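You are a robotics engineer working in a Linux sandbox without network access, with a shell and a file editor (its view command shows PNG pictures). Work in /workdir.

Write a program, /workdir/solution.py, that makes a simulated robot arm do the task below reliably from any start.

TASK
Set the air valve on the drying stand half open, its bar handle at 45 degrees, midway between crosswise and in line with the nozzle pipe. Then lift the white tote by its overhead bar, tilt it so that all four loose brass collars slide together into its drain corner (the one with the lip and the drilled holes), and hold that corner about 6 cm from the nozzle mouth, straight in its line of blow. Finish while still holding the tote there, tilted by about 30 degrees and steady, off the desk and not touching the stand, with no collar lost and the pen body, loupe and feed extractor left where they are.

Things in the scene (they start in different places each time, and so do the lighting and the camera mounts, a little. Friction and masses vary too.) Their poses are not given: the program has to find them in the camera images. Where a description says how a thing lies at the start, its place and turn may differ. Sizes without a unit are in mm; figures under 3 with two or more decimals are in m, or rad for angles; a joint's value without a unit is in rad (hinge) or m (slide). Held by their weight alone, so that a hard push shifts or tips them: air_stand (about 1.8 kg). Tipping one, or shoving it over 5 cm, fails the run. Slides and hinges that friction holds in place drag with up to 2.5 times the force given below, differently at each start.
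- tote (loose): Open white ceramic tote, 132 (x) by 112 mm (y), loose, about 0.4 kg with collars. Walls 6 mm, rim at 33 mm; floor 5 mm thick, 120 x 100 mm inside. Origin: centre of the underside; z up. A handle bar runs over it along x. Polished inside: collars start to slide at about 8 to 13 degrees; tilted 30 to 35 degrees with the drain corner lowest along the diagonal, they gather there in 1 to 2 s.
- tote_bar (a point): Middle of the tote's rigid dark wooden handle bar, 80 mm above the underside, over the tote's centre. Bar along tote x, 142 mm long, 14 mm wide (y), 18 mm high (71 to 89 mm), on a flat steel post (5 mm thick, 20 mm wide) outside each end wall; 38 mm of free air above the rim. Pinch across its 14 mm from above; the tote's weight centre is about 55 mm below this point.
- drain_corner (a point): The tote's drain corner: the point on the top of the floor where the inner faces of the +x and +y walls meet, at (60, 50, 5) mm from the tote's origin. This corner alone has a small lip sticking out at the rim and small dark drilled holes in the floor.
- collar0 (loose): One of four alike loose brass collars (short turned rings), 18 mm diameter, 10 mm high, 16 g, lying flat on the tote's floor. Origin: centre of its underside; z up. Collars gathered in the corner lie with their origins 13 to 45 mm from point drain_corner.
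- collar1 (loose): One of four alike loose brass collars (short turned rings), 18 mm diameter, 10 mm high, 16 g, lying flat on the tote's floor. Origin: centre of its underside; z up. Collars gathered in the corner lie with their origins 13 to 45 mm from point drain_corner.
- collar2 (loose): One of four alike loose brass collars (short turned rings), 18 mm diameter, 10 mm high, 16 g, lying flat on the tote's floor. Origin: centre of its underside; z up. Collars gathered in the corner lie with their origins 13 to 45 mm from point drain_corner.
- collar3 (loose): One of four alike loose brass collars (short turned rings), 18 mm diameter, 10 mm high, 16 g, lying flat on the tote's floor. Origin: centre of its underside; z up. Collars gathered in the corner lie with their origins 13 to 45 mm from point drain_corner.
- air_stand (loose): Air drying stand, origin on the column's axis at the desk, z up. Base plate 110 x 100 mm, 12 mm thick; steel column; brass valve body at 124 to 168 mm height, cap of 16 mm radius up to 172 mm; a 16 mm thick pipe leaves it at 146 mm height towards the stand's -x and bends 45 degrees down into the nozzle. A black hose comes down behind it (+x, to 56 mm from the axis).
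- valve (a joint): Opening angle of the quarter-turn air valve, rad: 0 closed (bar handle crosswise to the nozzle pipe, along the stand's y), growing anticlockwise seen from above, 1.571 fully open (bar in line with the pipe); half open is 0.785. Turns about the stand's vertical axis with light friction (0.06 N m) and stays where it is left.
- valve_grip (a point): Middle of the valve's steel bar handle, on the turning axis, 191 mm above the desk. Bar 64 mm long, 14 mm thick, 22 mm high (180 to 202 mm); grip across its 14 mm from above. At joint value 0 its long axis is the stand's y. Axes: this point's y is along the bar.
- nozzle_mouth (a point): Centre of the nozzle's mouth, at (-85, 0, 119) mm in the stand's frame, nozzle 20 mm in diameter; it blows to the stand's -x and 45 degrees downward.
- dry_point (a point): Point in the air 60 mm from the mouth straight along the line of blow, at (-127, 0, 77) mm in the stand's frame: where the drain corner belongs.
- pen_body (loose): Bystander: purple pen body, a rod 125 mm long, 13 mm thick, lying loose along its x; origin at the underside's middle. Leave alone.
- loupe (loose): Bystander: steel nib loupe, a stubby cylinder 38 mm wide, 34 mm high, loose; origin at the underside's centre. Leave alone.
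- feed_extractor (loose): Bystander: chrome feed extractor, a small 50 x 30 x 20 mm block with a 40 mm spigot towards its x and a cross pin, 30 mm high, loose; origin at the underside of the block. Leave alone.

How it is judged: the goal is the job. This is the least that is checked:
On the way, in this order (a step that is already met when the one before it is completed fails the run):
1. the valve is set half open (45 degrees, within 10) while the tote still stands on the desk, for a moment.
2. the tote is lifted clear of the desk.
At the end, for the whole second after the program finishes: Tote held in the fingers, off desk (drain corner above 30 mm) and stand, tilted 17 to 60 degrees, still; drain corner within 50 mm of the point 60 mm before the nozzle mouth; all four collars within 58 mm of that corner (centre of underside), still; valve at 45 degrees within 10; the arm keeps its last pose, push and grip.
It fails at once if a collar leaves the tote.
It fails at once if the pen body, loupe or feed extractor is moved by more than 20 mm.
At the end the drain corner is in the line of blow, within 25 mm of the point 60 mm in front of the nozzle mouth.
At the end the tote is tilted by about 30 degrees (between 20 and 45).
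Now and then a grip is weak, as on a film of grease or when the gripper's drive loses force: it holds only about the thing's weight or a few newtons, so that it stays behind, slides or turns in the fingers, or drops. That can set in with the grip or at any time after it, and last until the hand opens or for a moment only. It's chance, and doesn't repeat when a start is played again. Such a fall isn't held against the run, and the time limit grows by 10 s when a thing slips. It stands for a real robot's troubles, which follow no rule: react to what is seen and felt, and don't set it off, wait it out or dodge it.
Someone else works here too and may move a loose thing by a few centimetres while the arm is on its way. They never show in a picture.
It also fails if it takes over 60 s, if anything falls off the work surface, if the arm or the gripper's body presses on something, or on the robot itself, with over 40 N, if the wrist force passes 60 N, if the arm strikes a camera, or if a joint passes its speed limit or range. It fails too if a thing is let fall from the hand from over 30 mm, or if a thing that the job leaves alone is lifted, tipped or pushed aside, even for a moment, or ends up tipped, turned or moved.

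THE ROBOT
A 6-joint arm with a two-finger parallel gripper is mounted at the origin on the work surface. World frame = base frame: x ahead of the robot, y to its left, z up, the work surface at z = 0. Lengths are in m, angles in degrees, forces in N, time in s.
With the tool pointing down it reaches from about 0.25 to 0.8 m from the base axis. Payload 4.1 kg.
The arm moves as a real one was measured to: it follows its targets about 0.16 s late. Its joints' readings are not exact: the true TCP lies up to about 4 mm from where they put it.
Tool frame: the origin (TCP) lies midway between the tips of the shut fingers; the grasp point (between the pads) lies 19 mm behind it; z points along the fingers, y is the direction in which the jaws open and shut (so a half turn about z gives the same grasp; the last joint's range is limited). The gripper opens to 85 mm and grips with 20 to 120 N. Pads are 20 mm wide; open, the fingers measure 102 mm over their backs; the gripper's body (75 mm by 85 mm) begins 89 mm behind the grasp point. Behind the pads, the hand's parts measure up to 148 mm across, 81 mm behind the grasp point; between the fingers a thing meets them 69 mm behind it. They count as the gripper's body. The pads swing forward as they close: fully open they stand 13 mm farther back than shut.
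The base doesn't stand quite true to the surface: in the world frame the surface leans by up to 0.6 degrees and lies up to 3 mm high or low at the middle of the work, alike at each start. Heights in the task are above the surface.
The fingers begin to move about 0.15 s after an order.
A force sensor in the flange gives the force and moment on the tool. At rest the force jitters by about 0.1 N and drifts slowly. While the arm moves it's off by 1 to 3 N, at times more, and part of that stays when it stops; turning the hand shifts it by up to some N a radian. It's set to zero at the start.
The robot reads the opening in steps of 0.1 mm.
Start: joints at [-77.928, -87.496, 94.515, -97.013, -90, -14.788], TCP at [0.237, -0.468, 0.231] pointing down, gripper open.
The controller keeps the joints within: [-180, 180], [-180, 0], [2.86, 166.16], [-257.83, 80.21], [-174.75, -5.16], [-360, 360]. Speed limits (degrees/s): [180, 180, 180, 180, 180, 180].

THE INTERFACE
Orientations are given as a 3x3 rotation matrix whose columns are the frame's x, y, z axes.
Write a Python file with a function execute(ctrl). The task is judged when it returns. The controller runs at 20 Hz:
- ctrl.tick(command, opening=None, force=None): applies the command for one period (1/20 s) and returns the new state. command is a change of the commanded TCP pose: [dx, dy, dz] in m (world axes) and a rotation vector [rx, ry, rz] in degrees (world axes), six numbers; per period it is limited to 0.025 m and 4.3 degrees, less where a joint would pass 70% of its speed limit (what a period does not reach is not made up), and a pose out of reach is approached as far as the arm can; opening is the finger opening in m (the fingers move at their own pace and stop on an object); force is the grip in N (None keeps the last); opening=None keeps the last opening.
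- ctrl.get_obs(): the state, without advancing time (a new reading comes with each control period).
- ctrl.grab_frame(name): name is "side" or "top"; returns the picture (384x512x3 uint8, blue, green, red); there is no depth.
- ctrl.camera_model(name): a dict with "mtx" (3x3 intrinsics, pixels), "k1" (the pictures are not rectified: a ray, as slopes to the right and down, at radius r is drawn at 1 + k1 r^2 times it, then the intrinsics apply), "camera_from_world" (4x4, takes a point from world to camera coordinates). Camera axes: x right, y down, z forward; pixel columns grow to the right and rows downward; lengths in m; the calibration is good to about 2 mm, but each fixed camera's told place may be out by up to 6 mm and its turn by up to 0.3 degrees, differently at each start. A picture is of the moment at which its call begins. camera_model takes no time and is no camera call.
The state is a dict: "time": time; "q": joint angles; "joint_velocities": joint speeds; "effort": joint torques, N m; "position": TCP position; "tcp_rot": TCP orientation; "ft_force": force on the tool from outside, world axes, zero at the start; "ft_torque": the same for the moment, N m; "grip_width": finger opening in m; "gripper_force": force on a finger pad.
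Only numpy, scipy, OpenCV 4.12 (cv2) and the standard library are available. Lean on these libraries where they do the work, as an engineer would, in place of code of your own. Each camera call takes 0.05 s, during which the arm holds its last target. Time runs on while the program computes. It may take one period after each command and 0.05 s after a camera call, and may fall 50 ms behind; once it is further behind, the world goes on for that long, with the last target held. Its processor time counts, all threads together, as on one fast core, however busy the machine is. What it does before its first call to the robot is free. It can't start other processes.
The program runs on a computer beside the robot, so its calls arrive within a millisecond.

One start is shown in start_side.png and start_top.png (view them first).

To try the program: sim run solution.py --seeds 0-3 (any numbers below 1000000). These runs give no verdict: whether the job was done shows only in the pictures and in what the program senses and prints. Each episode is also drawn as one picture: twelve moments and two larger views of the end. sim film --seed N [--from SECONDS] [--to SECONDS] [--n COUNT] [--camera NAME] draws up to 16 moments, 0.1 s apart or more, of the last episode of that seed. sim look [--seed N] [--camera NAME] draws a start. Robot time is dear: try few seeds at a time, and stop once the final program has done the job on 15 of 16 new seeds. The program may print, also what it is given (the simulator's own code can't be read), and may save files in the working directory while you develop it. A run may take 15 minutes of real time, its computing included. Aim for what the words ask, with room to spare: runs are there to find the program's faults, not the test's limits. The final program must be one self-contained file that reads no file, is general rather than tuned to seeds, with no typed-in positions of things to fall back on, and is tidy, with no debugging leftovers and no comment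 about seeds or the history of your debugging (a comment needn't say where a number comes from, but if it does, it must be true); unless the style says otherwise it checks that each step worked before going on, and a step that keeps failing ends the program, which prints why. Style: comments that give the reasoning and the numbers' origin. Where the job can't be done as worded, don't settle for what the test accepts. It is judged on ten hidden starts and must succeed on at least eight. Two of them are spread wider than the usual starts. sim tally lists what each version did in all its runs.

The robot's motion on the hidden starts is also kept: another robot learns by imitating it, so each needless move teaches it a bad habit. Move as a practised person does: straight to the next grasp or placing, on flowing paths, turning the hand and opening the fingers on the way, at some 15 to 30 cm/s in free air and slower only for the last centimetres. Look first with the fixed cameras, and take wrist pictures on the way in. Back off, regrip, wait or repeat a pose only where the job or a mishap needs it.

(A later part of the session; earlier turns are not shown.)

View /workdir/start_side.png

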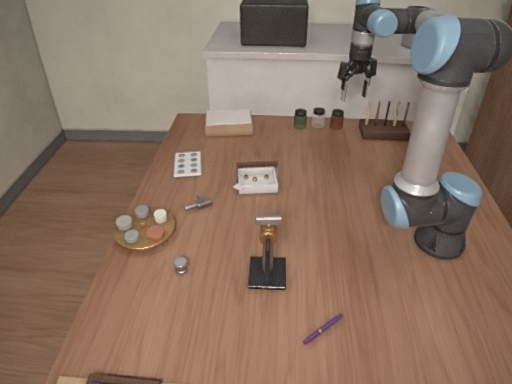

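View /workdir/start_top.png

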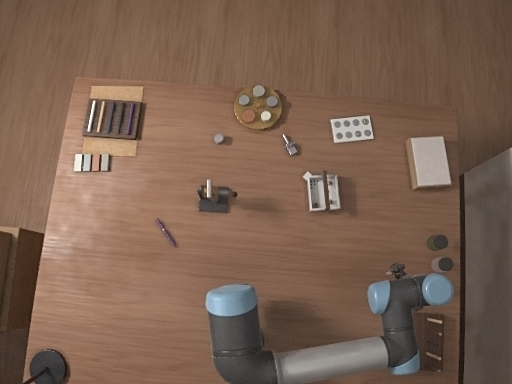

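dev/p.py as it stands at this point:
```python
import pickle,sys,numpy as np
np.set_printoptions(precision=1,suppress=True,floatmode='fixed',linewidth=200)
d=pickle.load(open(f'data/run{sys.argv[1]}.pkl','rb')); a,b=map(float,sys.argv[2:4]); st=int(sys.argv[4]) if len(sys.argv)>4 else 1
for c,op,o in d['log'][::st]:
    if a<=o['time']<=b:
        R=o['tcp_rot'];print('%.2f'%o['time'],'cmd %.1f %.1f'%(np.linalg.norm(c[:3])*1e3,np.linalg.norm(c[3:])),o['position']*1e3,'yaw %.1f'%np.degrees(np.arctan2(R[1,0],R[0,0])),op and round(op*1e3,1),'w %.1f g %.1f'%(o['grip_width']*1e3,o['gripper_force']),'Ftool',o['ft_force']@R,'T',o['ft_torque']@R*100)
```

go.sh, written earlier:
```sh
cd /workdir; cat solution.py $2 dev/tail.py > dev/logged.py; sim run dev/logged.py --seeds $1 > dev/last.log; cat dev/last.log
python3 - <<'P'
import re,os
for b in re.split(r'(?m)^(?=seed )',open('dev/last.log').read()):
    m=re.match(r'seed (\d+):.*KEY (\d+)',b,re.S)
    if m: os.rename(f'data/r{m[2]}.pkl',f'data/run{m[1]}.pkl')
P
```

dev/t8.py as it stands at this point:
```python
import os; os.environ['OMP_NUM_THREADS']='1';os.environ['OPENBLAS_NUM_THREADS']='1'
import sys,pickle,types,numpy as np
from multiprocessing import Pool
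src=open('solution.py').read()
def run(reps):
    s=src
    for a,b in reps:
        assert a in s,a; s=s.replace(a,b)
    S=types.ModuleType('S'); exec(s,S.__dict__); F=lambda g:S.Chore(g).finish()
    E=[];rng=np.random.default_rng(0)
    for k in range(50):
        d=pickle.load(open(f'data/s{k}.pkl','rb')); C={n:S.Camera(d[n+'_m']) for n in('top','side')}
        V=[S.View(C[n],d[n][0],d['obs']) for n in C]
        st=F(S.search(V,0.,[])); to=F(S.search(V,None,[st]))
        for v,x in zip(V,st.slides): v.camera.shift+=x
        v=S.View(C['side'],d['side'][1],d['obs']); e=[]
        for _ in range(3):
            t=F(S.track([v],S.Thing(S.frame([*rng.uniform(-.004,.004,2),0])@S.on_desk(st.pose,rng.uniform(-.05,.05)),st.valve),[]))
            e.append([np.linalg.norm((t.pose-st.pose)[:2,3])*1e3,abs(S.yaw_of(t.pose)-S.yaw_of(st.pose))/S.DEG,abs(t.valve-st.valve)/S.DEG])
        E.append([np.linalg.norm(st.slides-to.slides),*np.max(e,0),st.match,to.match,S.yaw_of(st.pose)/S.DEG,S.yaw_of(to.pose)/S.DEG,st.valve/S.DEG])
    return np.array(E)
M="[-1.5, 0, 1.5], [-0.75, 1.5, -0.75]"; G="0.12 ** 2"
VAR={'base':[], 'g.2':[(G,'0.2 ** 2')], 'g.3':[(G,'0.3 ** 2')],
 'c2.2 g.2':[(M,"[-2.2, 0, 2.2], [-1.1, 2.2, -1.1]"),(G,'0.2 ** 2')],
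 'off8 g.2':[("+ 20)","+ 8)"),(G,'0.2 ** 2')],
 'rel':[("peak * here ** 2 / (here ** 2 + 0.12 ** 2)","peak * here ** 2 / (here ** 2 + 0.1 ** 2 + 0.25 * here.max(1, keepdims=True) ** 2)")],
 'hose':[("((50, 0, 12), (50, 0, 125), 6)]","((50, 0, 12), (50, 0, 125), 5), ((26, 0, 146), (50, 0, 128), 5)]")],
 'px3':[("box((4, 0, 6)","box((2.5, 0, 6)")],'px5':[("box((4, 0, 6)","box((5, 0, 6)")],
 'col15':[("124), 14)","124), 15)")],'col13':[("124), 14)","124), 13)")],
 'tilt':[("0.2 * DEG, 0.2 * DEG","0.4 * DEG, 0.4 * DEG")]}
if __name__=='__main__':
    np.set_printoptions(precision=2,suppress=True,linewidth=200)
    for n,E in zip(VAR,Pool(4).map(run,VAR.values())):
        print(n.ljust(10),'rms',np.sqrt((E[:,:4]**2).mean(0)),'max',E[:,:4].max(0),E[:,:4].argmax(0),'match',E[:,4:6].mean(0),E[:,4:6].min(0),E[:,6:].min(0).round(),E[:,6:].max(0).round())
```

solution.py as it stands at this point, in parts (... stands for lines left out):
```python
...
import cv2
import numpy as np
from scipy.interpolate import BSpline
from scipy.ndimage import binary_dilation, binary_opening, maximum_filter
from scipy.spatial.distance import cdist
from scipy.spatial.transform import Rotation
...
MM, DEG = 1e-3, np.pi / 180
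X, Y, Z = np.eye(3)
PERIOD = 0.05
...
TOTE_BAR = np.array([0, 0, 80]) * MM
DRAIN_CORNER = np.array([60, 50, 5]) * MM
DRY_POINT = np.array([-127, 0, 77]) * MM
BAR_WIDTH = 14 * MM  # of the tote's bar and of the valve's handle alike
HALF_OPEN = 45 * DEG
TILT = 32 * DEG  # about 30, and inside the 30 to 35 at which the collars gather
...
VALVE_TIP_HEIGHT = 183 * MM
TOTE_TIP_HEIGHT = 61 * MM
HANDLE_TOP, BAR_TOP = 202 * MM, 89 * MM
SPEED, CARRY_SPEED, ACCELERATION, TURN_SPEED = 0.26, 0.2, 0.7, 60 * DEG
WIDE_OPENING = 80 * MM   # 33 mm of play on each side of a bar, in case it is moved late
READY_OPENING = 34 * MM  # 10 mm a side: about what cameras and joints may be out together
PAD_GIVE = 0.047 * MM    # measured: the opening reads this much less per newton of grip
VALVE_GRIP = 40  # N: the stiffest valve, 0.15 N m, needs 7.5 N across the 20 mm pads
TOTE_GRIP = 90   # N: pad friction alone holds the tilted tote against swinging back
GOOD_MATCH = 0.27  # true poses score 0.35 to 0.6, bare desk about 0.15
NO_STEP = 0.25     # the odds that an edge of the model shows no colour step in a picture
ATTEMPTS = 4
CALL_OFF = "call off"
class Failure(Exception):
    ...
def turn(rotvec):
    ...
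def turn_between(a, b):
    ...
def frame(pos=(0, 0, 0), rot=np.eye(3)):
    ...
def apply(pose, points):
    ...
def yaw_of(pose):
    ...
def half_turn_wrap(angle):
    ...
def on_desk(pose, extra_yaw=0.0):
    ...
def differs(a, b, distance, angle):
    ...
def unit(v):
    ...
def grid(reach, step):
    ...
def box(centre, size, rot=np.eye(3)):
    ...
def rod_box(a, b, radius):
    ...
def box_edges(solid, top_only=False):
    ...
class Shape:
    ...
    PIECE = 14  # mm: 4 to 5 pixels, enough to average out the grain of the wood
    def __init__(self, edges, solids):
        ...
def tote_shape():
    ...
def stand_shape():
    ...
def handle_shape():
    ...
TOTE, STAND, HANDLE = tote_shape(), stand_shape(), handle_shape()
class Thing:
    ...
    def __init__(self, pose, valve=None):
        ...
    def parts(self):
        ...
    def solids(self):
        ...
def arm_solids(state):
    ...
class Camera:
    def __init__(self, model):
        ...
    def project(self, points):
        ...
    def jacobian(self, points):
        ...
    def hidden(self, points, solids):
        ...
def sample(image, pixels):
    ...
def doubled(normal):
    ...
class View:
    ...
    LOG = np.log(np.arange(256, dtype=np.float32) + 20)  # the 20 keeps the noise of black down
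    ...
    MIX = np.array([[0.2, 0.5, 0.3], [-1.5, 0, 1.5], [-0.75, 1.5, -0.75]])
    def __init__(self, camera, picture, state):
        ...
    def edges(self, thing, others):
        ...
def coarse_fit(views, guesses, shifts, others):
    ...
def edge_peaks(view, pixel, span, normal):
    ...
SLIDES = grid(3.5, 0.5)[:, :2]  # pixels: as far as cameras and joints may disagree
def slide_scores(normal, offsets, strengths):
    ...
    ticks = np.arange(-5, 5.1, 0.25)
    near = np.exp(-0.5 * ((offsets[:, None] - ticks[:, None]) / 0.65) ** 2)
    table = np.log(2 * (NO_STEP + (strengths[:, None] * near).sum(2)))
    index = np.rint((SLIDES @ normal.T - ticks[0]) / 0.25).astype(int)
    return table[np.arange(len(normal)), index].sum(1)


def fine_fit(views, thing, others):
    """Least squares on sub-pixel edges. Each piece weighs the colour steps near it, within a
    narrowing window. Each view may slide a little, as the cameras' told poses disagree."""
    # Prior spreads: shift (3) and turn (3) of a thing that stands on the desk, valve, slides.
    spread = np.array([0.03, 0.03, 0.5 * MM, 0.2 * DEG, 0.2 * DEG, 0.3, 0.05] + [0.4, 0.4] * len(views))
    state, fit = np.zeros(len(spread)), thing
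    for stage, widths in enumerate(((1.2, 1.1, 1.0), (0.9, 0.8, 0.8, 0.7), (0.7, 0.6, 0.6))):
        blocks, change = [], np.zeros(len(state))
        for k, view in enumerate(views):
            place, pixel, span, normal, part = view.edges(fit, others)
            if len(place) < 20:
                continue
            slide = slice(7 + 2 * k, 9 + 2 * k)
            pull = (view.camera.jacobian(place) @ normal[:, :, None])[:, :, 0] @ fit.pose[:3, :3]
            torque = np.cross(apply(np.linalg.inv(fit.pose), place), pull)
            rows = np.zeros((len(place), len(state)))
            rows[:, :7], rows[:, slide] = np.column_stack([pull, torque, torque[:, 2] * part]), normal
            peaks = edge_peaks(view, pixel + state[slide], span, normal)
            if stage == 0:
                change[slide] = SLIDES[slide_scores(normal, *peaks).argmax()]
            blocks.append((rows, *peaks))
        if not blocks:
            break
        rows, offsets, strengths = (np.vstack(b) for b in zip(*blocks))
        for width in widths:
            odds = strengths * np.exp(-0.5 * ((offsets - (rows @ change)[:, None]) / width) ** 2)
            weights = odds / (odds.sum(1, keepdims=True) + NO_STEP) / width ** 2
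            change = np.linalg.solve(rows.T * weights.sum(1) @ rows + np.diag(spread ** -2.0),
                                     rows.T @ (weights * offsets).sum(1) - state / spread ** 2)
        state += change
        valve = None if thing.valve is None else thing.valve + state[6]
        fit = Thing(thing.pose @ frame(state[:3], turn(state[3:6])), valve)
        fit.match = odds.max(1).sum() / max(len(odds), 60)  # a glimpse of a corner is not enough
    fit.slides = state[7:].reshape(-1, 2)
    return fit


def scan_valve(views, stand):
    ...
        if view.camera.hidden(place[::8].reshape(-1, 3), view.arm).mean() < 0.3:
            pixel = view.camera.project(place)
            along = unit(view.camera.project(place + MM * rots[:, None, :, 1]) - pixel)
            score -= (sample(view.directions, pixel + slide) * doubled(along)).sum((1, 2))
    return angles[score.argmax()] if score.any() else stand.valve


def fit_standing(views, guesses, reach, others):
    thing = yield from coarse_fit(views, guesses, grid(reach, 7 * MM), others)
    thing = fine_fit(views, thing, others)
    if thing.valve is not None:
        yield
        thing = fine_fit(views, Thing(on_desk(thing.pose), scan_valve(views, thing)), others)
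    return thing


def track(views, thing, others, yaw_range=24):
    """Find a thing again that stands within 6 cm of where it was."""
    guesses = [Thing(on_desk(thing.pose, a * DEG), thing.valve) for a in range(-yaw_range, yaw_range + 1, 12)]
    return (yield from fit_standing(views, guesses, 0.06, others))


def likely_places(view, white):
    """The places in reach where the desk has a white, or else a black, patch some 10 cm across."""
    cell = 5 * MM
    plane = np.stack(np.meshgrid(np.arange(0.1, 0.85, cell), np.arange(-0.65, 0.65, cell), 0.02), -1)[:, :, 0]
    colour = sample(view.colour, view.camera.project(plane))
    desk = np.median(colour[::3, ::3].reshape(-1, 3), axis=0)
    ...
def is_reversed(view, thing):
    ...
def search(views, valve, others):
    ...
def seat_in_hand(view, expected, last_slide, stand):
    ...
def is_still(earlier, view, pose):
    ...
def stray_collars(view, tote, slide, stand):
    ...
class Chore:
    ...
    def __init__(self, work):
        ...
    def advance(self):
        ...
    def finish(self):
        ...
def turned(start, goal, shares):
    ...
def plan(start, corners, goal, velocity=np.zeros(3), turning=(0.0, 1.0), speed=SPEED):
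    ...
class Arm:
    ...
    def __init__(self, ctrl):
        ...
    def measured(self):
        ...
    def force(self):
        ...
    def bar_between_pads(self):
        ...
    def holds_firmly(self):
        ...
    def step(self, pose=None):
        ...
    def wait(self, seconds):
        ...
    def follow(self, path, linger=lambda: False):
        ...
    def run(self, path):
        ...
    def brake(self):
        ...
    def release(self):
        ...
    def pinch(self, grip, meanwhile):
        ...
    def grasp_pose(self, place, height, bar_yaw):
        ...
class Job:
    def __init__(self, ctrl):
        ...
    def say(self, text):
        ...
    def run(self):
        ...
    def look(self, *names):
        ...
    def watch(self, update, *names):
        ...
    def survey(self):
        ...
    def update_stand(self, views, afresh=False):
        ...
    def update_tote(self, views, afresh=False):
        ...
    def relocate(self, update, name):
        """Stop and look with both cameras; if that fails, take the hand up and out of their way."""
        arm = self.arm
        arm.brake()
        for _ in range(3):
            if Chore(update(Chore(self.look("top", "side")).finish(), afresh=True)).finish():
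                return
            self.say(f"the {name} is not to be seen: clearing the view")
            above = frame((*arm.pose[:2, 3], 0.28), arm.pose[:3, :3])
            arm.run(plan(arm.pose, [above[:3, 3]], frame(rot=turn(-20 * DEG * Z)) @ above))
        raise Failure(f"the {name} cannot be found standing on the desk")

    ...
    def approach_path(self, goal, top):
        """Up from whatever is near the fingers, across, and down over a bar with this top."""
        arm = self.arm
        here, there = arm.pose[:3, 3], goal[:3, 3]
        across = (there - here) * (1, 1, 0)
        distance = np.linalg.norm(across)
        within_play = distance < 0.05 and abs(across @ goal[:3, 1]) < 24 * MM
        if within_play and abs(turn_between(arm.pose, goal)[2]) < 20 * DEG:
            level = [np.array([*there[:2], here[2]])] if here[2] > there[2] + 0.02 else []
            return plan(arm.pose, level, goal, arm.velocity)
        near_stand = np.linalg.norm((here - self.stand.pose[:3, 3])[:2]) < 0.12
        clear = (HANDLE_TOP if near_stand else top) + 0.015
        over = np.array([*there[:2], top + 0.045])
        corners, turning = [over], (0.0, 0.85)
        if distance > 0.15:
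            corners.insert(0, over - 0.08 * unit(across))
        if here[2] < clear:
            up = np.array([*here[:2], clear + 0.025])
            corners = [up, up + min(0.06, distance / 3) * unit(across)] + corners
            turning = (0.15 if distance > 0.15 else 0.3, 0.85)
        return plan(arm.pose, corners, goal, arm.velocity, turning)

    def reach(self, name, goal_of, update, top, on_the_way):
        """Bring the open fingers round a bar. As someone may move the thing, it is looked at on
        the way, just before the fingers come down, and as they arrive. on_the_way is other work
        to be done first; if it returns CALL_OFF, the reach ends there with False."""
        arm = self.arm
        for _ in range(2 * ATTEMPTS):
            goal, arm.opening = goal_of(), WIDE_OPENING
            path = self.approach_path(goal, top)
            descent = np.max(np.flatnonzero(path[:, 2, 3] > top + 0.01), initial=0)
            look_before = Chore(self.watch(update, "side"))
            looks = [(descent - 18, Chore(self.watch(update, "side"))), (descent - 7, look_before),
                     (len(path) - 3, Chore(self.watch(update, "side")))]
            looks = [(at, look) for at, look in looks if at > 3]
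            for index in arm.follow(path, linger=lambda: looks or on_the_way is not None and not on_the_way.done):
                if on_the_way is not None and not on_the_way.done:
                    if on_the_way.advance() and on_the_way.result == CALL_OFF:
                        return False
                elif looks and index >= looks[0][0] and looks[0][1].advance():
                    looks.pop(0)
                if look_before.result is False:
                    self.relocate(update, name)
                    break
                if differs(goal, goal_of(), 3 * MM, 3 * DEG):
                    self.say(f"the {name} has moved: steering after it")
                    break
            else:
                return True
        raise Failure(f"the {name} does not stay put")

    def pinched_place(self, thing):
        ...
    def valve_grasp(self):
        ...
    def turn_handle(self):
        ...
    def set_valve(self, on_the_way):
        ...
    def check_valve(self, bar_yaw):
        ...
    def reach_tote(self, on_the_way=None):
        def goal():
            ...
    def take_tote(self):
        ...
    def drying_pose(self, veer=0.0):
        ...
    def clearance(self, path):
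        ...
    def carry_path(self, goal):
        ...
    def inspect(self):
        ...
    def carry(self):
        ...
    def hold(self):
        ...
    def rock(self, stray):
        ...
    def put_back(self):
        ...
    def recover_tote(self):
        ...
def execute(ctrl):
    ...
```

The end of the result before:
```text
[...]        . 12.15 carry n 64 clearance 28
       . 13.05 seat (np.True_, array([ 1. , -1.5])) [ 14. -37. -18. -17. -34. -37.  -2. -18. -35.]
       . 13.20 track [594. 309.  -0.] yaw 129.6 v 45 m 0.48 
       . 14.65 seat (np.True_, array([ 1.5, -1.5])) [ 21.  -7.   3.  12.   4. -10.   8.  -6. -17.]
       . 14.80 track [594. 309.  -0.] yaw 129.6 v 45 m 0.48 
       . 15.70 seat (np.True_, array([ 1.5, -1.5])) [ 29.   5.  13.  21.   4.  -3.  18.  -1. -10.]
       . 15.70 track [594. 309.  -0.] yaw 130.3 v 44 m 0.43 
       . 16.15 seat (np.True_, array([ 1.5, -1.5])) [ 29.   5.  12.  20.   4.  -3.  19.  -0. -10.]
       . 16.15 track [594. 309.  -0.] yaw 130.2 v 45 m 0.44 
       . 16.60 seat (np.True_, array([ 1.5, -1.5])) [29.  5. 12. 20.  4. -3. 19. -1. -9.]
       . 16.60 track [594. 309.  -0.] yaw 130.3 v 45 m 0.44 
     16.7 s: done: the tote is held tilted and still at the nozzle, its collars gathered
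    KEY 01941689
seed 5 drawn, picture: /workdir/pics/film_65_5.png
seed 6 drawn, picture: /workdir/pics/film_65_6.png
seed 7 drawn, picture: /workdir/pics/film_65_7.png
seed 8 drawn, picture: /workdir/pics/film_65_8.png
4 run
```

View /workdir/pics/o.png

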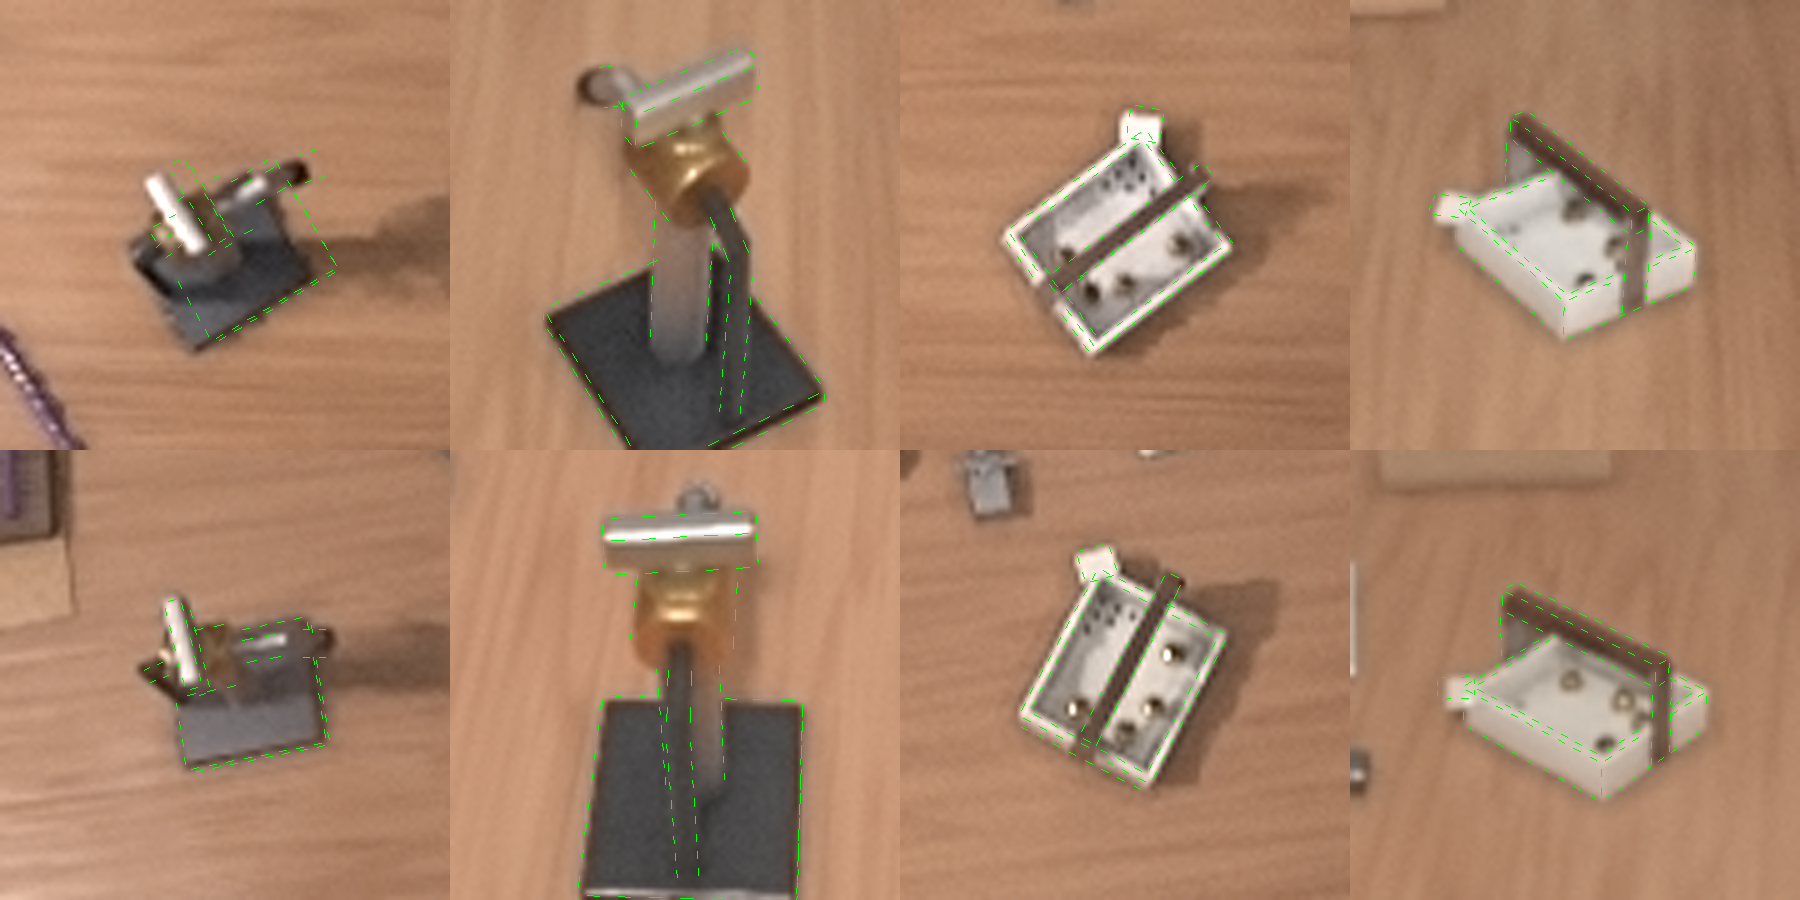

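```bash
cd /workdir; python3 dev/p.py 6 4.7 6.9 2;echo; python3 dev/p.py 7 4.7 6.5 3; echo; python3 dev/p.py 8 3.8 6.6 2
```

View /workdir/pics/film_65_8.png

```text
4.70 cmd 0.0 0.0 [482.0 263.2 183.0] yaw 45.1 14.0 w 20.1 g 0.0 Ftool [-5.4 -1.6 -0.1] T [  3.3 -15.2  18.8]
4.80 cmd 0.0 0.0 [482.2 263.0 183.0] yaw 45.1 10.0 w 16.0 g 0.7 Ftool [-5.3 -0.1 -0.1] T [-32.8  -9.9  20.2]
4.90 cmd 0.0 0.0 [482.3 263.0 183.2] yaw 45.1 6.0 w 12.5 g 25.9 Ftool [-6.3 -0.3 -2.3] T [-36.7 -44.1  21.2]
5.00 cmd 0.0 0.0 [482.3 262.9 183.3] yaw 45.1 0.0 w 11.7 g 41.1 Ftool [-7.0 -1.1 -3.5] T [ -9.3 -60.8  23.5]
5.15 cmd 0.0 0.0 [482.3 262.9 183.2] yaw 45.1 0.0 w 11.7 g 41.1 Ftool [-7.1 -1.9 -3.5] T [ 10.5 -64.3  22.1]
5.25 cmd 0.0 0.3 [482.3 262.9 183.3] yaw 45.1 0.0 w 11.7 g 41.1 Ftool [-7.4 -1.8 -3.7] T [ 13.0 -65.0  22.8]
5.35 cmd 0.0 1.4 [482.3 262.9 183.3] yaw 45.4 0.0 w 11.7 g 41.1 Ftool [-7.1 -2.0 -3.7] T [ 17.1 -65.4  34.4]
5.45 cmd 0.0 2.3 [482.3 262.9 183.3] yaw 47.0 0.0 w 11.7 g 41.2 Ftool [-7.0 -1.9 -4.2] T [ 23.5 -65.9  33.9]
5.55 cmd 0.0 2.8 [482.4 263.0 183.3] yaw 50.3 0.0 w 11.7 g 41.1 Ftool [-6.0 -1.6 -4.4] T [ 13.0 -22.6  35.0]
5.65 cmd 0.0 2.8 [482.4 263.0 183.3] yaw 54.9 0.0 w 11.7 g 41.0 Ftool [-5.0 -2.4 -3.2] T [  9.7 -10.1  35.6]
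5.75 cmd 0.0 2.3 [482.4 263.0 183.3] yaw 60.1 0.0 w 11.7 g 41.0 Ftool [-5.6 -3.4 -3.4] T [ 8.4 -7.1 37.5]
5.85 cmd 0.0 1.4 [482.4 263.0 183.2] yaw 65.0 0.0 w 11.7 g 41.0 Ftool [-5.9 -2.8 -2.8] T [ 7.4 -6.0 35.9]
5.95 cmd 0.0 0.3 [482.4 263.0 183.2] yaw 68.9 0.0 w 11.7 g 41.0 Ftool [-4.8 -2.9 -3.0] T [ 8.6 -5.9 36.8]
6.10 cmd 0.0 0.2 [482.4 263.0 183.2] yaw 71.5 0.0 w 11.7 g 41.0 Ftool [-5.6 -3.4 -3.4] T [10.6 -8.2 36.6]
6.20 cmd 0.0 1.0 [482.4 263.0 183.3] yaw 72.2 0.0 w 11.7 g 41.0 Ftool [-5.3 -3.5 -3.3] T [13.1 -9.0 36.5]
6.30 cmd 0.0 1.2 [482.4 263.0 183.2] yaw 73.5 0.0 w 11.7 g 41.0 Ftool [-5.4 -3.8 -3.3] T [ 24.6 -10.9  37.2]
6.40 cmd 0.0 0.7 [482.4 263.0 183.3] yaw 75.4 0.0 w 11.7 g 41.1 Ftool [-5.6 -5.0 -3.4] T [ 40.7 -13.8  39.7]
6.55 cmd 0.0 0.0 [482.4 263.0 183.3] yaw 77.6 0.0 w 11.7 g 41.1 Ftool [-6.1 -5.2 -3.7] T [ 55.6 -15.4  38.0]
6.65 cmd 0.0 0.0 [482.4 263.0 183.3] yaw 78.1 80.0 w 11.7 g 41.1 Ftool [-5.9 -5.2 -3.3] T [ 57.9 -16.0  37.2]
6.75 cmd 0.0 0.0 [482.3 262.9 183.0] yaw 78.3 80.0 w 17.7 g 0.0 Ftool [-5.3 -3.4  0.0] T [  8.4 -18.2  23.0]
6.85 cmd 1.7 0.0 [482.4 262.9 183.0] yaw 78.4 80.0 w 32.6 g 0.0 Ftool [-5.4 -3.5 -0.0] T [  8.7 -15.1  22.7]

4.80 cmd 0.0 0.0 [506.7 251.7 183.1] yaw 8.5 8.0 w 14.1 g 0.8 Ftool [-1.3 -0.5 -0.9] T [-30.2  28.8  -2.4]
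4.95 cmd 0.0 0.0 [506.8 251.7 183.3] yaw 8.6 0.0 w 11.7 g 41.0 Ftool [-1.7 -0.7 -3.6] T [-21.0   1.2   5.7]
5.15 cmd 0.0 0.0 [506.8 251.7 183.4] yaw 8.6 0.0 w 11.7 g 41.0 Ftool [-1.8 -0.8 -3.7] T [-9.5  3.9  5.8]
5.30 cmd 0.0 1.3 [506.7 251.7 183.3] yaw 8.9 0.0 w 11.7 g 41.0 Ftool [-2.0 -0.8 -3.5] T [-7.5  3.8  6.1]
5.45 cmd 0.0 2.6 [506.7 251.7 183.4] yaw 11.6 0.0 w 11.7 g 41.0 Ftool [-1.3 -2.1 -3.5] T [9.2 6.6 7.2]
5.60 cmd 0.0 3.3 [506.7 251.8 183.3] yaw 18.0 0.0 w 11.7 g 41.0 Ftool [-1.4 -2.9 -2.2] T [39.6 10.4  7.2]
5.75 cmd 0.0 3.3 [506.7 252.0 183.3] yaw 26.8 0.0 w 11.7 g 41.0 Ftool [-1.7 -4.8 -3.8] T [78.6 20.0  8.1]
5.90 cmd 0.0 2.6 [506.5 252.1 183.3] yaw 36.4 0.0 w 11.7 g 41.1 Ftool [-1.3 -6.3 -4.1] T [115.9  30.6   7.4]
6.05 cmd 0.0 1.3 [506.5 252.1 183.3] yaw 44.5 0.0 w 11.7 g 41.1 Ftool [-1.4 -6.4 -3.6] T [108.5  10.1   5.5]
6.25 cmd 0.0 0.0 [506.5 252.1 183.3] yaw 50.3 0.0 w 11.7 g 41.1 Ftool [-1.3 -7.0 -4.9] T [118.1  10.9   4.4]
6.40 cmd 0.0 0.0 [506.4 252.1 183.3] yaw 51.2 80.0 w 11.7 g 41.1 Ftool [-1.4 -6.8 -4.8] T [121.1  12.2   4.8]

3.85 cmd 2.9 0.0 [586.0 294.1 200.4] yaw 36.3 80.0 w 80.0 g 0.0 Ftool [7.5 3.8 1.0] T [0.9 4.4 3.7]
4.00 cmd 2.3 0.0 [586.6 295.5 188.8] yaw 36.2 80.0 w 80.0 g 0.0 Ftool [6.5 2.3 0.3] T [0.7 1.7 2.2]
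4.10 cmd 0.0 0.0 [586.8 295.7 185.3] yaw 36.2 80.0 w 80.0 g 0.0 Ftool [6.7 2.1 0.5] T [-1.0  2.0  2.7]
4.20 cmd 0.0 0.0 [586.8 295.8 183.7] yaw 36.2 34.0 w 80.0 g 0.0 Ftool [6.4 2.1 0.1] T [-1.2  2.0  3.3]
4.30 cmd 0.0 0.0 [586.8 295.8 183.2] yaw 36.2 34.0 w 74.1 g 0.0 Ftool [6.8 2.2 0.1] T [-1.3  2.2  4.0]
4.40 cmd 0.0 0.0 [586.8 295.8 183.0] yaw 36.2 34.0 w 59.2 g 0.0 Ftool [6.9 2.4 0.1] T [-1.1  2.0  4.3]
4.50 cmd 0.0 0.0 [586.8 295.8 183.0] yaw 36.2 32.0 w 44.1 g 0.0 Ftool [ 6.9  2.5 -0.1] T [-1.1  2.0  3.5]
4.60 cmd 0.0 0.0 [586.8 295.8 183.0] yaw 36.2 28.0 w 34.1 g 0.0 Ftool [ 6.8  2.3 -0.3] T [-0.2  1.9  3.2]
4.70 cmd 0.0 0.0 [586.6 296.0 183.1] yaw 36.2 24.0 w 30.1 g 1.9 Ftool [ 5.3 -1.9 -2.5] T [114.0 -50.0   3.5]
4.80 cmd 1.0 0.0 [586.4 296.5 183.2] yaw 36.3 20.0 w 26.1 g 1.7 Ftool [ 6.5 -1.6 -0.1] T [106.8 -11.8   0.5]
4.90 cmd 1.0 0.0 [585.7 297.5 183.3] yaw 36.3 16.0 w 22.2 g 2.6 Ftool [ 5.9 -2.6 -2.7] T [153.8 -29.4  -2.4]
5.00 cmd 1.0 0.0 [584.7 298.9 183.3] yaw 36.3 12.0 w 18.1 g 2.7 Ftool [ 5.5 -3.0 -2.5] T [160.2 -22.3  -1.2]
5.10 cmd 1.0 0.0 [583.6 300.5 183.4] yaw 36.3 8.0 w 14.1 g 2.7 Ftool [ 5.8 -2.8 -2.3] T [157.5 -17.5  -1.6]
5.20 cmd 2.5 0.0 [582.9 301.4 183.5] yaw 36.2 0.0 w 11.7 g 41.0 Ftool [ 6.8  7.0 -3.2] T [-134.9   -0.5    3.2]
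5.35 cmd 0.0 0.0 [583.1 301.2 183.4] yaw 36.2 0.0 w 11.7 g 41.1 Ftool [ 6.0  3.7 -3.9] T [-31.2 -11.6   3.5]
5.45 cmd 0.0 0.0 [583.1 301.1 183.4] yaw 36.2 0.0 w 11.7 g 41.1 Ftool [ 6.1  2.7 -4.3] T [ -2.5 -15.2   3.8]
5.55 cmd 0.2 0.8 [583.1 301.1 183.4] yaw 36.3 0.0 w 11.7 g 41.1 Ftool [ 6.3  2.3 -4.3] T [  9.6 -15.6   9.4]
5.65 cmd 0.5 1.8 [583.2 300.9 183.4] yaw 37.1 0.0 w 11.7 g 41.1 Ftool [ 5.7  2.7 -3.7] T [ -7.3 -13.9  13.7]
5.75 cmd 0.7 2.7 [583.7 300.3 183.4] yaw 39.4 0.0 w 11.7 g 41.1 Ftool [ 5.9  4.3 -3.1] T [-49.3  -9.7  16.2]
5.85 cmd 0.8 3.2 [584.6 299.4 183.4] yaw 43.4 0.0 w 11.7 g 41.0 Ftool [ 6.5  7.0 -3.6] T [-115.3   -5.3   22.1]
5.95 cmd 0.9 3.5 [585.7 298.4 183.4] yaw 48.9 0.0 w 11.7 g 40.9 Ftool [ 8.1  7.4 -2.6] T [-107.2   22.3   20.7]
6.05 cmd 0.9 3.4 [587.0 297.5 183.4] yaw 55.2 0.0 w 11.7 g 40.9 Ftool [ 6.2  7.1 -1.7] T [-105.0   29.4   19.7]
6.15 cmd 0.8 3.0 [588.4 296.7 183.4] yaw 61.9 0.0 w 11.7 g 40.9 Ftool [ 7.8  8.3 -1.7] T [-103.0   29.8   19.1]
6.25 cmd 0.6 2.3 [589.9 296.1 183.4] yaw 68.3 0.0 w 11.7 g 40.9 Ftool [ 7.8  7.6 -2.4] T [-100.8   34.4   17.4]
6.35 cmd 0.3 1.3 [591.2 295.6 183.4] yaw 73.6 0.0 w 11.7 g 40.9 Ftool [ 9.4  9.2 -1.6] T [-100.6   40.9   17.1]
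6.45 cmd 0.1 0.3 [592.2 295.4 183.4] yaw 77.6 0.0 w 11.7 g 40.8 Ftool [ 8.4  9.3 -2.0] T [-103.7   46.6   16.7]
6.60 cmd 0.0 0.2 [592.8 295.4 183.4] yaw 80.2 0.0 w 11.7 g 40.8 Ftool [ 8.1  9.3 -2.0] T [-107.5   50.9   16.3]
```

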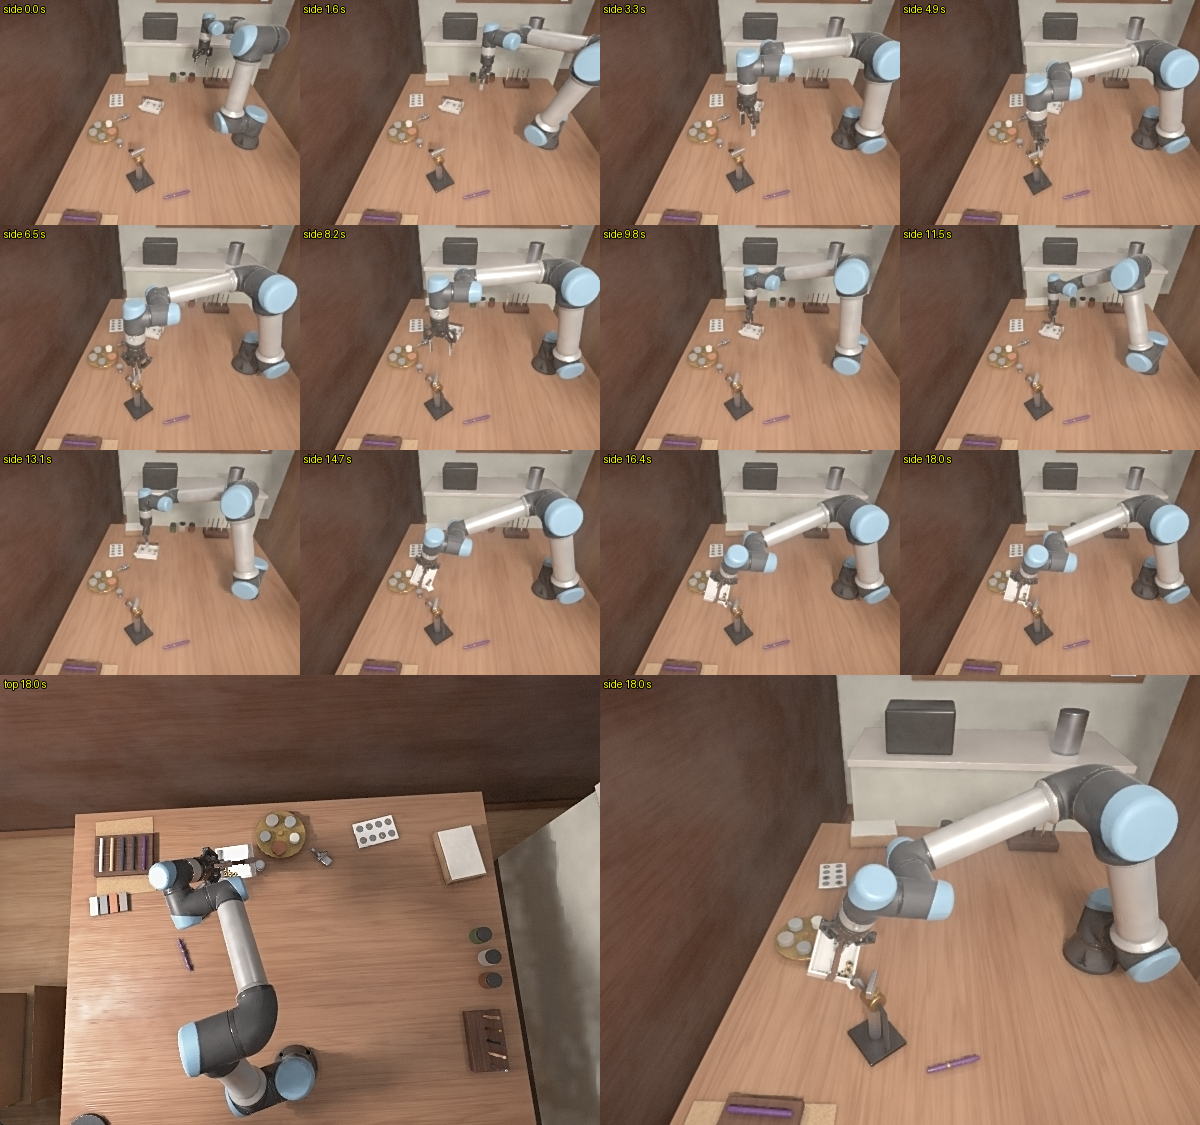

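```bash
cd /workdir; python3 - <<'E'
s=open('solution.py').read()
def rep(a,b):
    global s
    assert s.count(a)==1,(a,s.count(a)); s=s.replace(a,b)
def sub(a,b,new):
    global s
    i=s.index(a); j=s.index(b,i); s=s[:i]+new+s[j:]
rep("def fine_fit(views, thing, others):","def fine_fit(views, thing, slides, others):")
rep("state, fit = np.zeros(len(spread)), thing","state, fit = np.concatenate([np.zeros(7), np.ravel(slides)]), thing")
rep("            break\n        rows, offsets","            fit.match = 0.0\n            break\n        rows, offsets")
sub("def fit_standing(","def track(",'''def fit_standing(views, guesses, reach, others):
    """The pose on the desk that fits best, starting from the guesses shifted by up to reach."""
    thing = yield from coarse_fit(views, guesses, grid(reach, 7 * MM), others)
    slides = np.zeros((len(views), 2))
    if len(views) > 1:  # each camera's 6 mm and 0.3 degrees can add up to 25 mm between the two
        for slide, view in zip(slides, views):
            alone = yield from coarse_fit([view], [thing], grid(0.025, 3.5 * MM), others)
            slide[:] = view.camera.project(alone.pose[:3, 3]) - view.camera.project(thing.pose[:3, 3])
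    thing = fine_fit(views, thing, slides, others)
    if thing.valve is not None:
        yield
        thing = fine_fit(views, Thing(on_desk(thing.pose), scan_valve(views, thing)), thing.slides, others)
    return thing


''')
rep("(len(path) - 3, Chore","(len(path) - 2, Chore")
rep('''        arm = self.arm
        for again in range(3):
''','''        arm = self.arm
        # 1 mm into the arm's measured 12 N/mm leans on the stand, which then holds better on the desk.
        arm.step(frame(-1 * MM * Z) @ arm.pose)
        for again in range(3):
''')
open('solution.py','w').write(s)
t=open('dev/t8.py').read()
t=t.replace("if __name__","VAR={'base':[]}\nif __name__"); open('dev/t8.py','w').write(t)
E
python3 dev/t8.py; bash dev/go.sh 9-16 | grep -v "track \[" 
```

```text
base       rms [0.62 1.65 0.36 2.13] max [1.27 4.02 0.86 8.91] [21 13 45  0] match [0.5  0.49] [0.4  0.44] [ 77. -59.   1.] [133.  48.  26.]
seed 9: ran (14.6 s)
  peaks (forces smoothed over 0.04 s; joint_speed as a share of its limit): {'wrist_N': 11.2, 'joint_speed': 0.28}; upsets: ['air_stand was moved 22 mm at 3.6 s']
  printed:
       . 0.00 search [657. 160.  -1.] yaw 109.2 v 21 m 0.47 
       . 0.35 search [ 518. -222.   -0.] yaw 28.6  m 0.50 
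       . 5.15 pinch True gave [-0.  0.  0.] w 11.6 f 41
      7.2 s: valve set: 3 degrees off by the hand, 2 by the camera
       . 10.25 pinch True gave [ 0.2 -0.3  0. ] w 9.8 f 89
       . 10.25 carry n 43 clearance 28
       . 11.15 seat (np.True_, array([0., 1.])) [ 19. -33. -24. -18. -20. -29. -15. -10. -25.]
       . 11.70 seat (np.True_, array([0., 2.])) [ 23. -13.   9.  -5. -10. -15.  -6.  13.  -7.]
       . 12.75 seat (np.True_, array([-1. ,  2.5])) [21.  7. 19. 20.  6. -7.  9. 12.  4.]
       . 13.20 seat (np.True_, array([-1. ,  2.5])) [22.  1. 14. 19.  9. -4. 10. 11.  4.]
     13.3 s: done: the tote is held tilted and still at the nozzle, its collars gathered
    KEY 01516477
seed 10: ran (14.55 s)
  peaks (forces smoothed over 0.04 s; joint_speed as a share of its limit): {'wrist_N': 19.72, 'joint_speed': 0.32}
  printed:
       . 0.00 search [543. 145.  -0.] yaw 95.7 v 15 m 0.42 
       . 0.35 search [ 548. -295.   -0.] yaw 30.0  m 0.46 
       . 4.90 pinch True gave [ 0.4 -1.2  0. ] w 11.7 f 41
      7.0 s: valve set: 1 degrees off by the hand, 1 by the camera
       . 10.25 pinch True gave [ 0.2 -0.3  0. ] w 9.7 f 89
       . 10.25 carry n 42 clearance 28
       . 11.15 seat (np.True_, array([0.5, 1. ])) [  7. -46. -36. -28. -35. -35. -26. -19. -34.]
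       . 11.65 seat (np.True_, array([0. , 1.5])) [ 12. -31. -18. -15. -30. -30. -22.  -9. -25.]
       . 12.70 seat (np.True_, array([0.5, 2. ])) [ 17. -11.   5.   8.  -5. -15.  -2.   1.  -9.]
       . 13.15 seat (np.True_, array([0.5, 2. ])) [ 17. -10.   6.   9.  -5. -14.  -1.   1.  -9.]
     13.2 s: done: the tote is held tilted and still at the nozzle, its collars gathered
    KEY 06048970
seed 11: ran (16.05 s)
  peaks (forces smoothed over 0.04 s; joint_speed as a share of its limit): {'wrist_N': 16.39, 'joint_speed': 0.33}
  printed:
       . 0.00 search [457. 314.   0.] yaw 103.6 v 11 m 0.47 
       . 0.35 search [ 479. -110.    0.] yaw -40.2  m 0.50 
       . 5.40 pinch True gave [-0.2  0.4  0. ] w 11.8 f 41
      7.6 s: valve set: 1 degrees off by the hand, 2 by the camera
       . 11.20 pinch True gave [0.  0.1 0. ] w 9.8 f 89
       . 11.20 carry n 53 clearance 27
       . 12.10 seat (np.True_, array([ 0. , -0.5])) [ 20. -27. -15. -22. -38. -22. -15. -17. -28.]
       . 13.15 seat (np.True_, array([ 0. , -0.5])) [ 24. -33.  -9. -13. -37. -27. -10. -20. -27.]
       . 14.20 seat (np.True_, array([ 0. , -0.5])) [19. 10.  9. 19.  2. -1. 11.  4. -7.]
       . 14.65 seat (np.True_, array([ 0. , -0.5])) [20. 11.  9. 19.  3. -2. 11.  5. -7.]
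     14.8 s: done: the tote is held tilted and still at the nozzle, its collars gathered
    KEY 04714342
seed 12: ran (16.95 s)
  peaks (forces smoothed over 0.04 s; joint_speed as a share of its limit): {'wrist_N': 11.02, 'joint_speed': 0.35}
  printed:
       . 0.00 search [596. 382.   0.] yaw 98.8 v 3 m 0.52 
       . 0.35 search [ 538. -206.    0.] yaw -23.9  m 0.53 
       . 5.80 pinch True gave [ 0.1 -0.6  0. ] w 11.7 f 41
      8.2 s: valve set: 2 degrees off by the hand, 0 by the camera
       . 11.90 pinch True gave [-0. -0.  0.] w 9.8 f 89
       . 11.90 carry n 57 clearance 27
       . 12.80 seat (np.True_, array([-0.5,  0. ])) [ 36. -18.  -3.  -9. -32. -13.  -8.  17. -16.]
       . 14.05 seat (np.True_, array([-1. ,  0.5])) [ 24. -20.  -7.  -0. -25. -23.  -3.  -5. -16.]
       . 15.10 seat (np.True_, array([-1. ,  1.5])) [14. -5. -5.  8.  2. -9. -0. -2. -5.]
       . 15.55 seat (np.True_, array([-1. ,  1.5])) [15. -6. -6. 10.  2. -8.  0. -1. -4.]
     15.7 s: done: the tote is held tilted and still at the nozzle, its collars gathered
    KEY 00890980
seed 13: ran (15.2 s)
  peaks (forces smoothed over 0.04 s; joint_speed as a share of its limit): {'wrist_N': 15.31, 'joint_speed': 0.31}; upsets: ['air_stand was moved 32 mm at 2.9 s']
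  printed:
       . 0.00 search [601. 218.   1.] yaw 97.1 v 18 m 0.47 
       . 0.35 search [543. -91.   0.] yaw -30.4  m 0.51 
      3.2 s: the stand has moved: steering after it
       . 5.55 pinch True gave [-0.2  0.4  0. ] w 11.7 f 41
      7.6 s: valve set: 1 degrees off by the hand, 2 by the camera
       . 10.70 pinch True gave [-0.  -0.1  0. ] w 9.8 f 89
       . 10.70 carry n 46 clearance 28
       . 11.60 seat (np.True_, array([0. , 0.5])) [ 19. -27. -12. -13. -44. -31. -18. -10. -28.]
       . 12.30 seat (np.True_, array([0., 0.])) [ 25. -36. -12.  -9. -33. -23.  -1.  -9. -22.]
       . 13.35 seat (np.True_, array([-0.5,  0. ])) [ 16.  -8.   0.   8.  -5. -13.  -3.  -3.  -8.]
       . 13.80 seat (np.True_, array([-0.5,  0. ])) [ 16.  -7.  -0.   8.  -3. -11.  -3.  -4.  -8.]
     13.9 s: done: the tote is held tilted and still at the nozzle, its collars gathered
    KEY 02696571
seed 14: ran (13.6 s)
  peaks (forces smoothed over 0.04 s; joint_speed as a share of its limit): {'wrist_N': 14.43, 'joint_speed': 0.32}
  printed:
       . 0.00 search [563. 118.   0.] yaw 120.0 v 17 m 0.47 
       . 0.35 search [ 593. -162.   -0.] yaw 40.3  m 0.52 
       . 4.95 pinch True gave [ 0.2 -0.2  0. ] w 11.7 f 41
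      7.0 s: valve set: 2 degrees off by the hand, 1 by the camera
       . 9.70 pinch True gave [ 0.  -0.1  0. ] w 9.8 f 89
       . 9.70 carry n 34 clearance 28
       . 10.60 seat (np.True_, array([0. , 0.5])) [ 25. -33. -13. -10. -22. -15.  -8.  -7. -16.]
       . 10.95 seat (np.True_, array([-0.5,  0.5])) [35. -7. 15.  3. -7. -4.  7.  2. -3.]
       . 11.75 seat (np.True_, array([-0.5,  1. ])) [32. 19. 28. 19. 16.  9. 21. 12. -0.]
       . 12.20 seat (np.True_, array([-0.5,  1. ])) [33. 19. 27. 20. 16. 10. 19. 12. -1.]
     12.3 s: done: the tote is held tilted and still at the nozzle, its collars gathered
    KEY 03956013
seed 15: ran (15.45 s)
  peaks (forces smoothed over 0.04 s; joint_speed as a share of its limit): {'wrist_N': 14.18, 'joint_speed': 0.29}
  printed:
       . 0.00 search [628. 234.   0.] yaw 93.9 v 18 m 0.54 
       . 0.35 search [ 423. -201.   -0.] yaw -14.0  m 0.54 
       . 5.35 pinch True gave [ 1.3 -3.4  0. ] w 11.7 f 41
      7.4 s: valve set: 0 degrees off by the hand, 1 by the camera
       . 10.80 pinch True gave [-0.  -0.2  0. ] w 9.8 f 89
       . 10.80 carry n 49 clearance 28
       . 11.70 seat (np.True_, array([0.5, 0.5])) [ 27. -35. -11. -13. -29. -24.  -7.  -8. -27.]
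       . 12.55 seat (np.True_, array([0.5, 1.5])) [ 29. -23.  -5.   1. -30. -18.   1.  -4. -19.]
       . 13.60 seat (np.True_, array([-1.5,  1.5])) [ 16.   0.   7.   6.  -8. -14.  -6.  10.   3.]
       . 14.05 seat (np.True_, array([-1.5,  1.5])) [ 21.  -1.   4.  11.  -4. -14.  -4.   1.   1.]
     14.2 s: done: the tote is held tilted and still at the nozzle, its collars gathered
    KEY 03637289
seed 16: ran (17.4 s)
  peaks (forces smoothed over 0.04 s; joint_speed as a share of its limit): {'wrist_N': 11.76, 'joint_speed': 0.35}; upsets: ['air_stand was moved 20 mm at 3.1 s']
  printed:
       . 0.00 search [663. 227.   0.] yaw 106.4 v 4 m 0.59 
       . 0.35 search [ 517. -397.   -0.] yaw 36.3  m 0.48 
      3.4 s: the stand has moved: steering after it
       . 5.70 pinch True gave [-0.7  2.   0. ] w 11.7 f 41
      8.1 s: valve set: 0 degrees off by the hand, 0 by the camera
       . 12.00 pinch True gave [-0.1  0.1  0. ] w 9.7 f 89
       . 12.00 carry n 64 clearance 28
       . 12.90 seat (np.True_, array([-1.,  0.])) [ 27. -24. -14. -19. -32. -19. -15.  13. -17.]
       . 14.50 seat (np.True_, array([ 0. , -0.5])) [ 27.  -3.  12.  10.   0. -12.  -2.   3.  -5.]
       . 15.55 seat (np.True_, array([-0.5,  1.5])) [15.  2.  9. 10.  2. -6. -1.  8.  7.]
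       . 16.00 seat (np.True_, array([-1. ,  1.5])) [21.  2.  6. 14.  2. -7.  3.  7.  3.]
     16.1 s: done: the tote is held tilted and still at the nozzle, its collars gathered
    KEY 06662192
seed 9 drawn, picture: /workdir/pics/film_73_9.png
seed 10 drawn, picture: /workdir/pics/film_73_10.png
seed 11 drawn, picture: /workdir/pics/film_73_11.png
seed 12 drawn, picture: /workdir/pics/film_73_12.png
seed 13 drawn, picture: /workdir/pics/film_73_13.png
seed 14 drawn, picture: /workdir/pics/film_73_14.png
seed 15 drawn, picture: /workdir/pics/film_73_15.png
seed 16 drawn, picture: /workdir/pics/film_73_16.png
8 run
```

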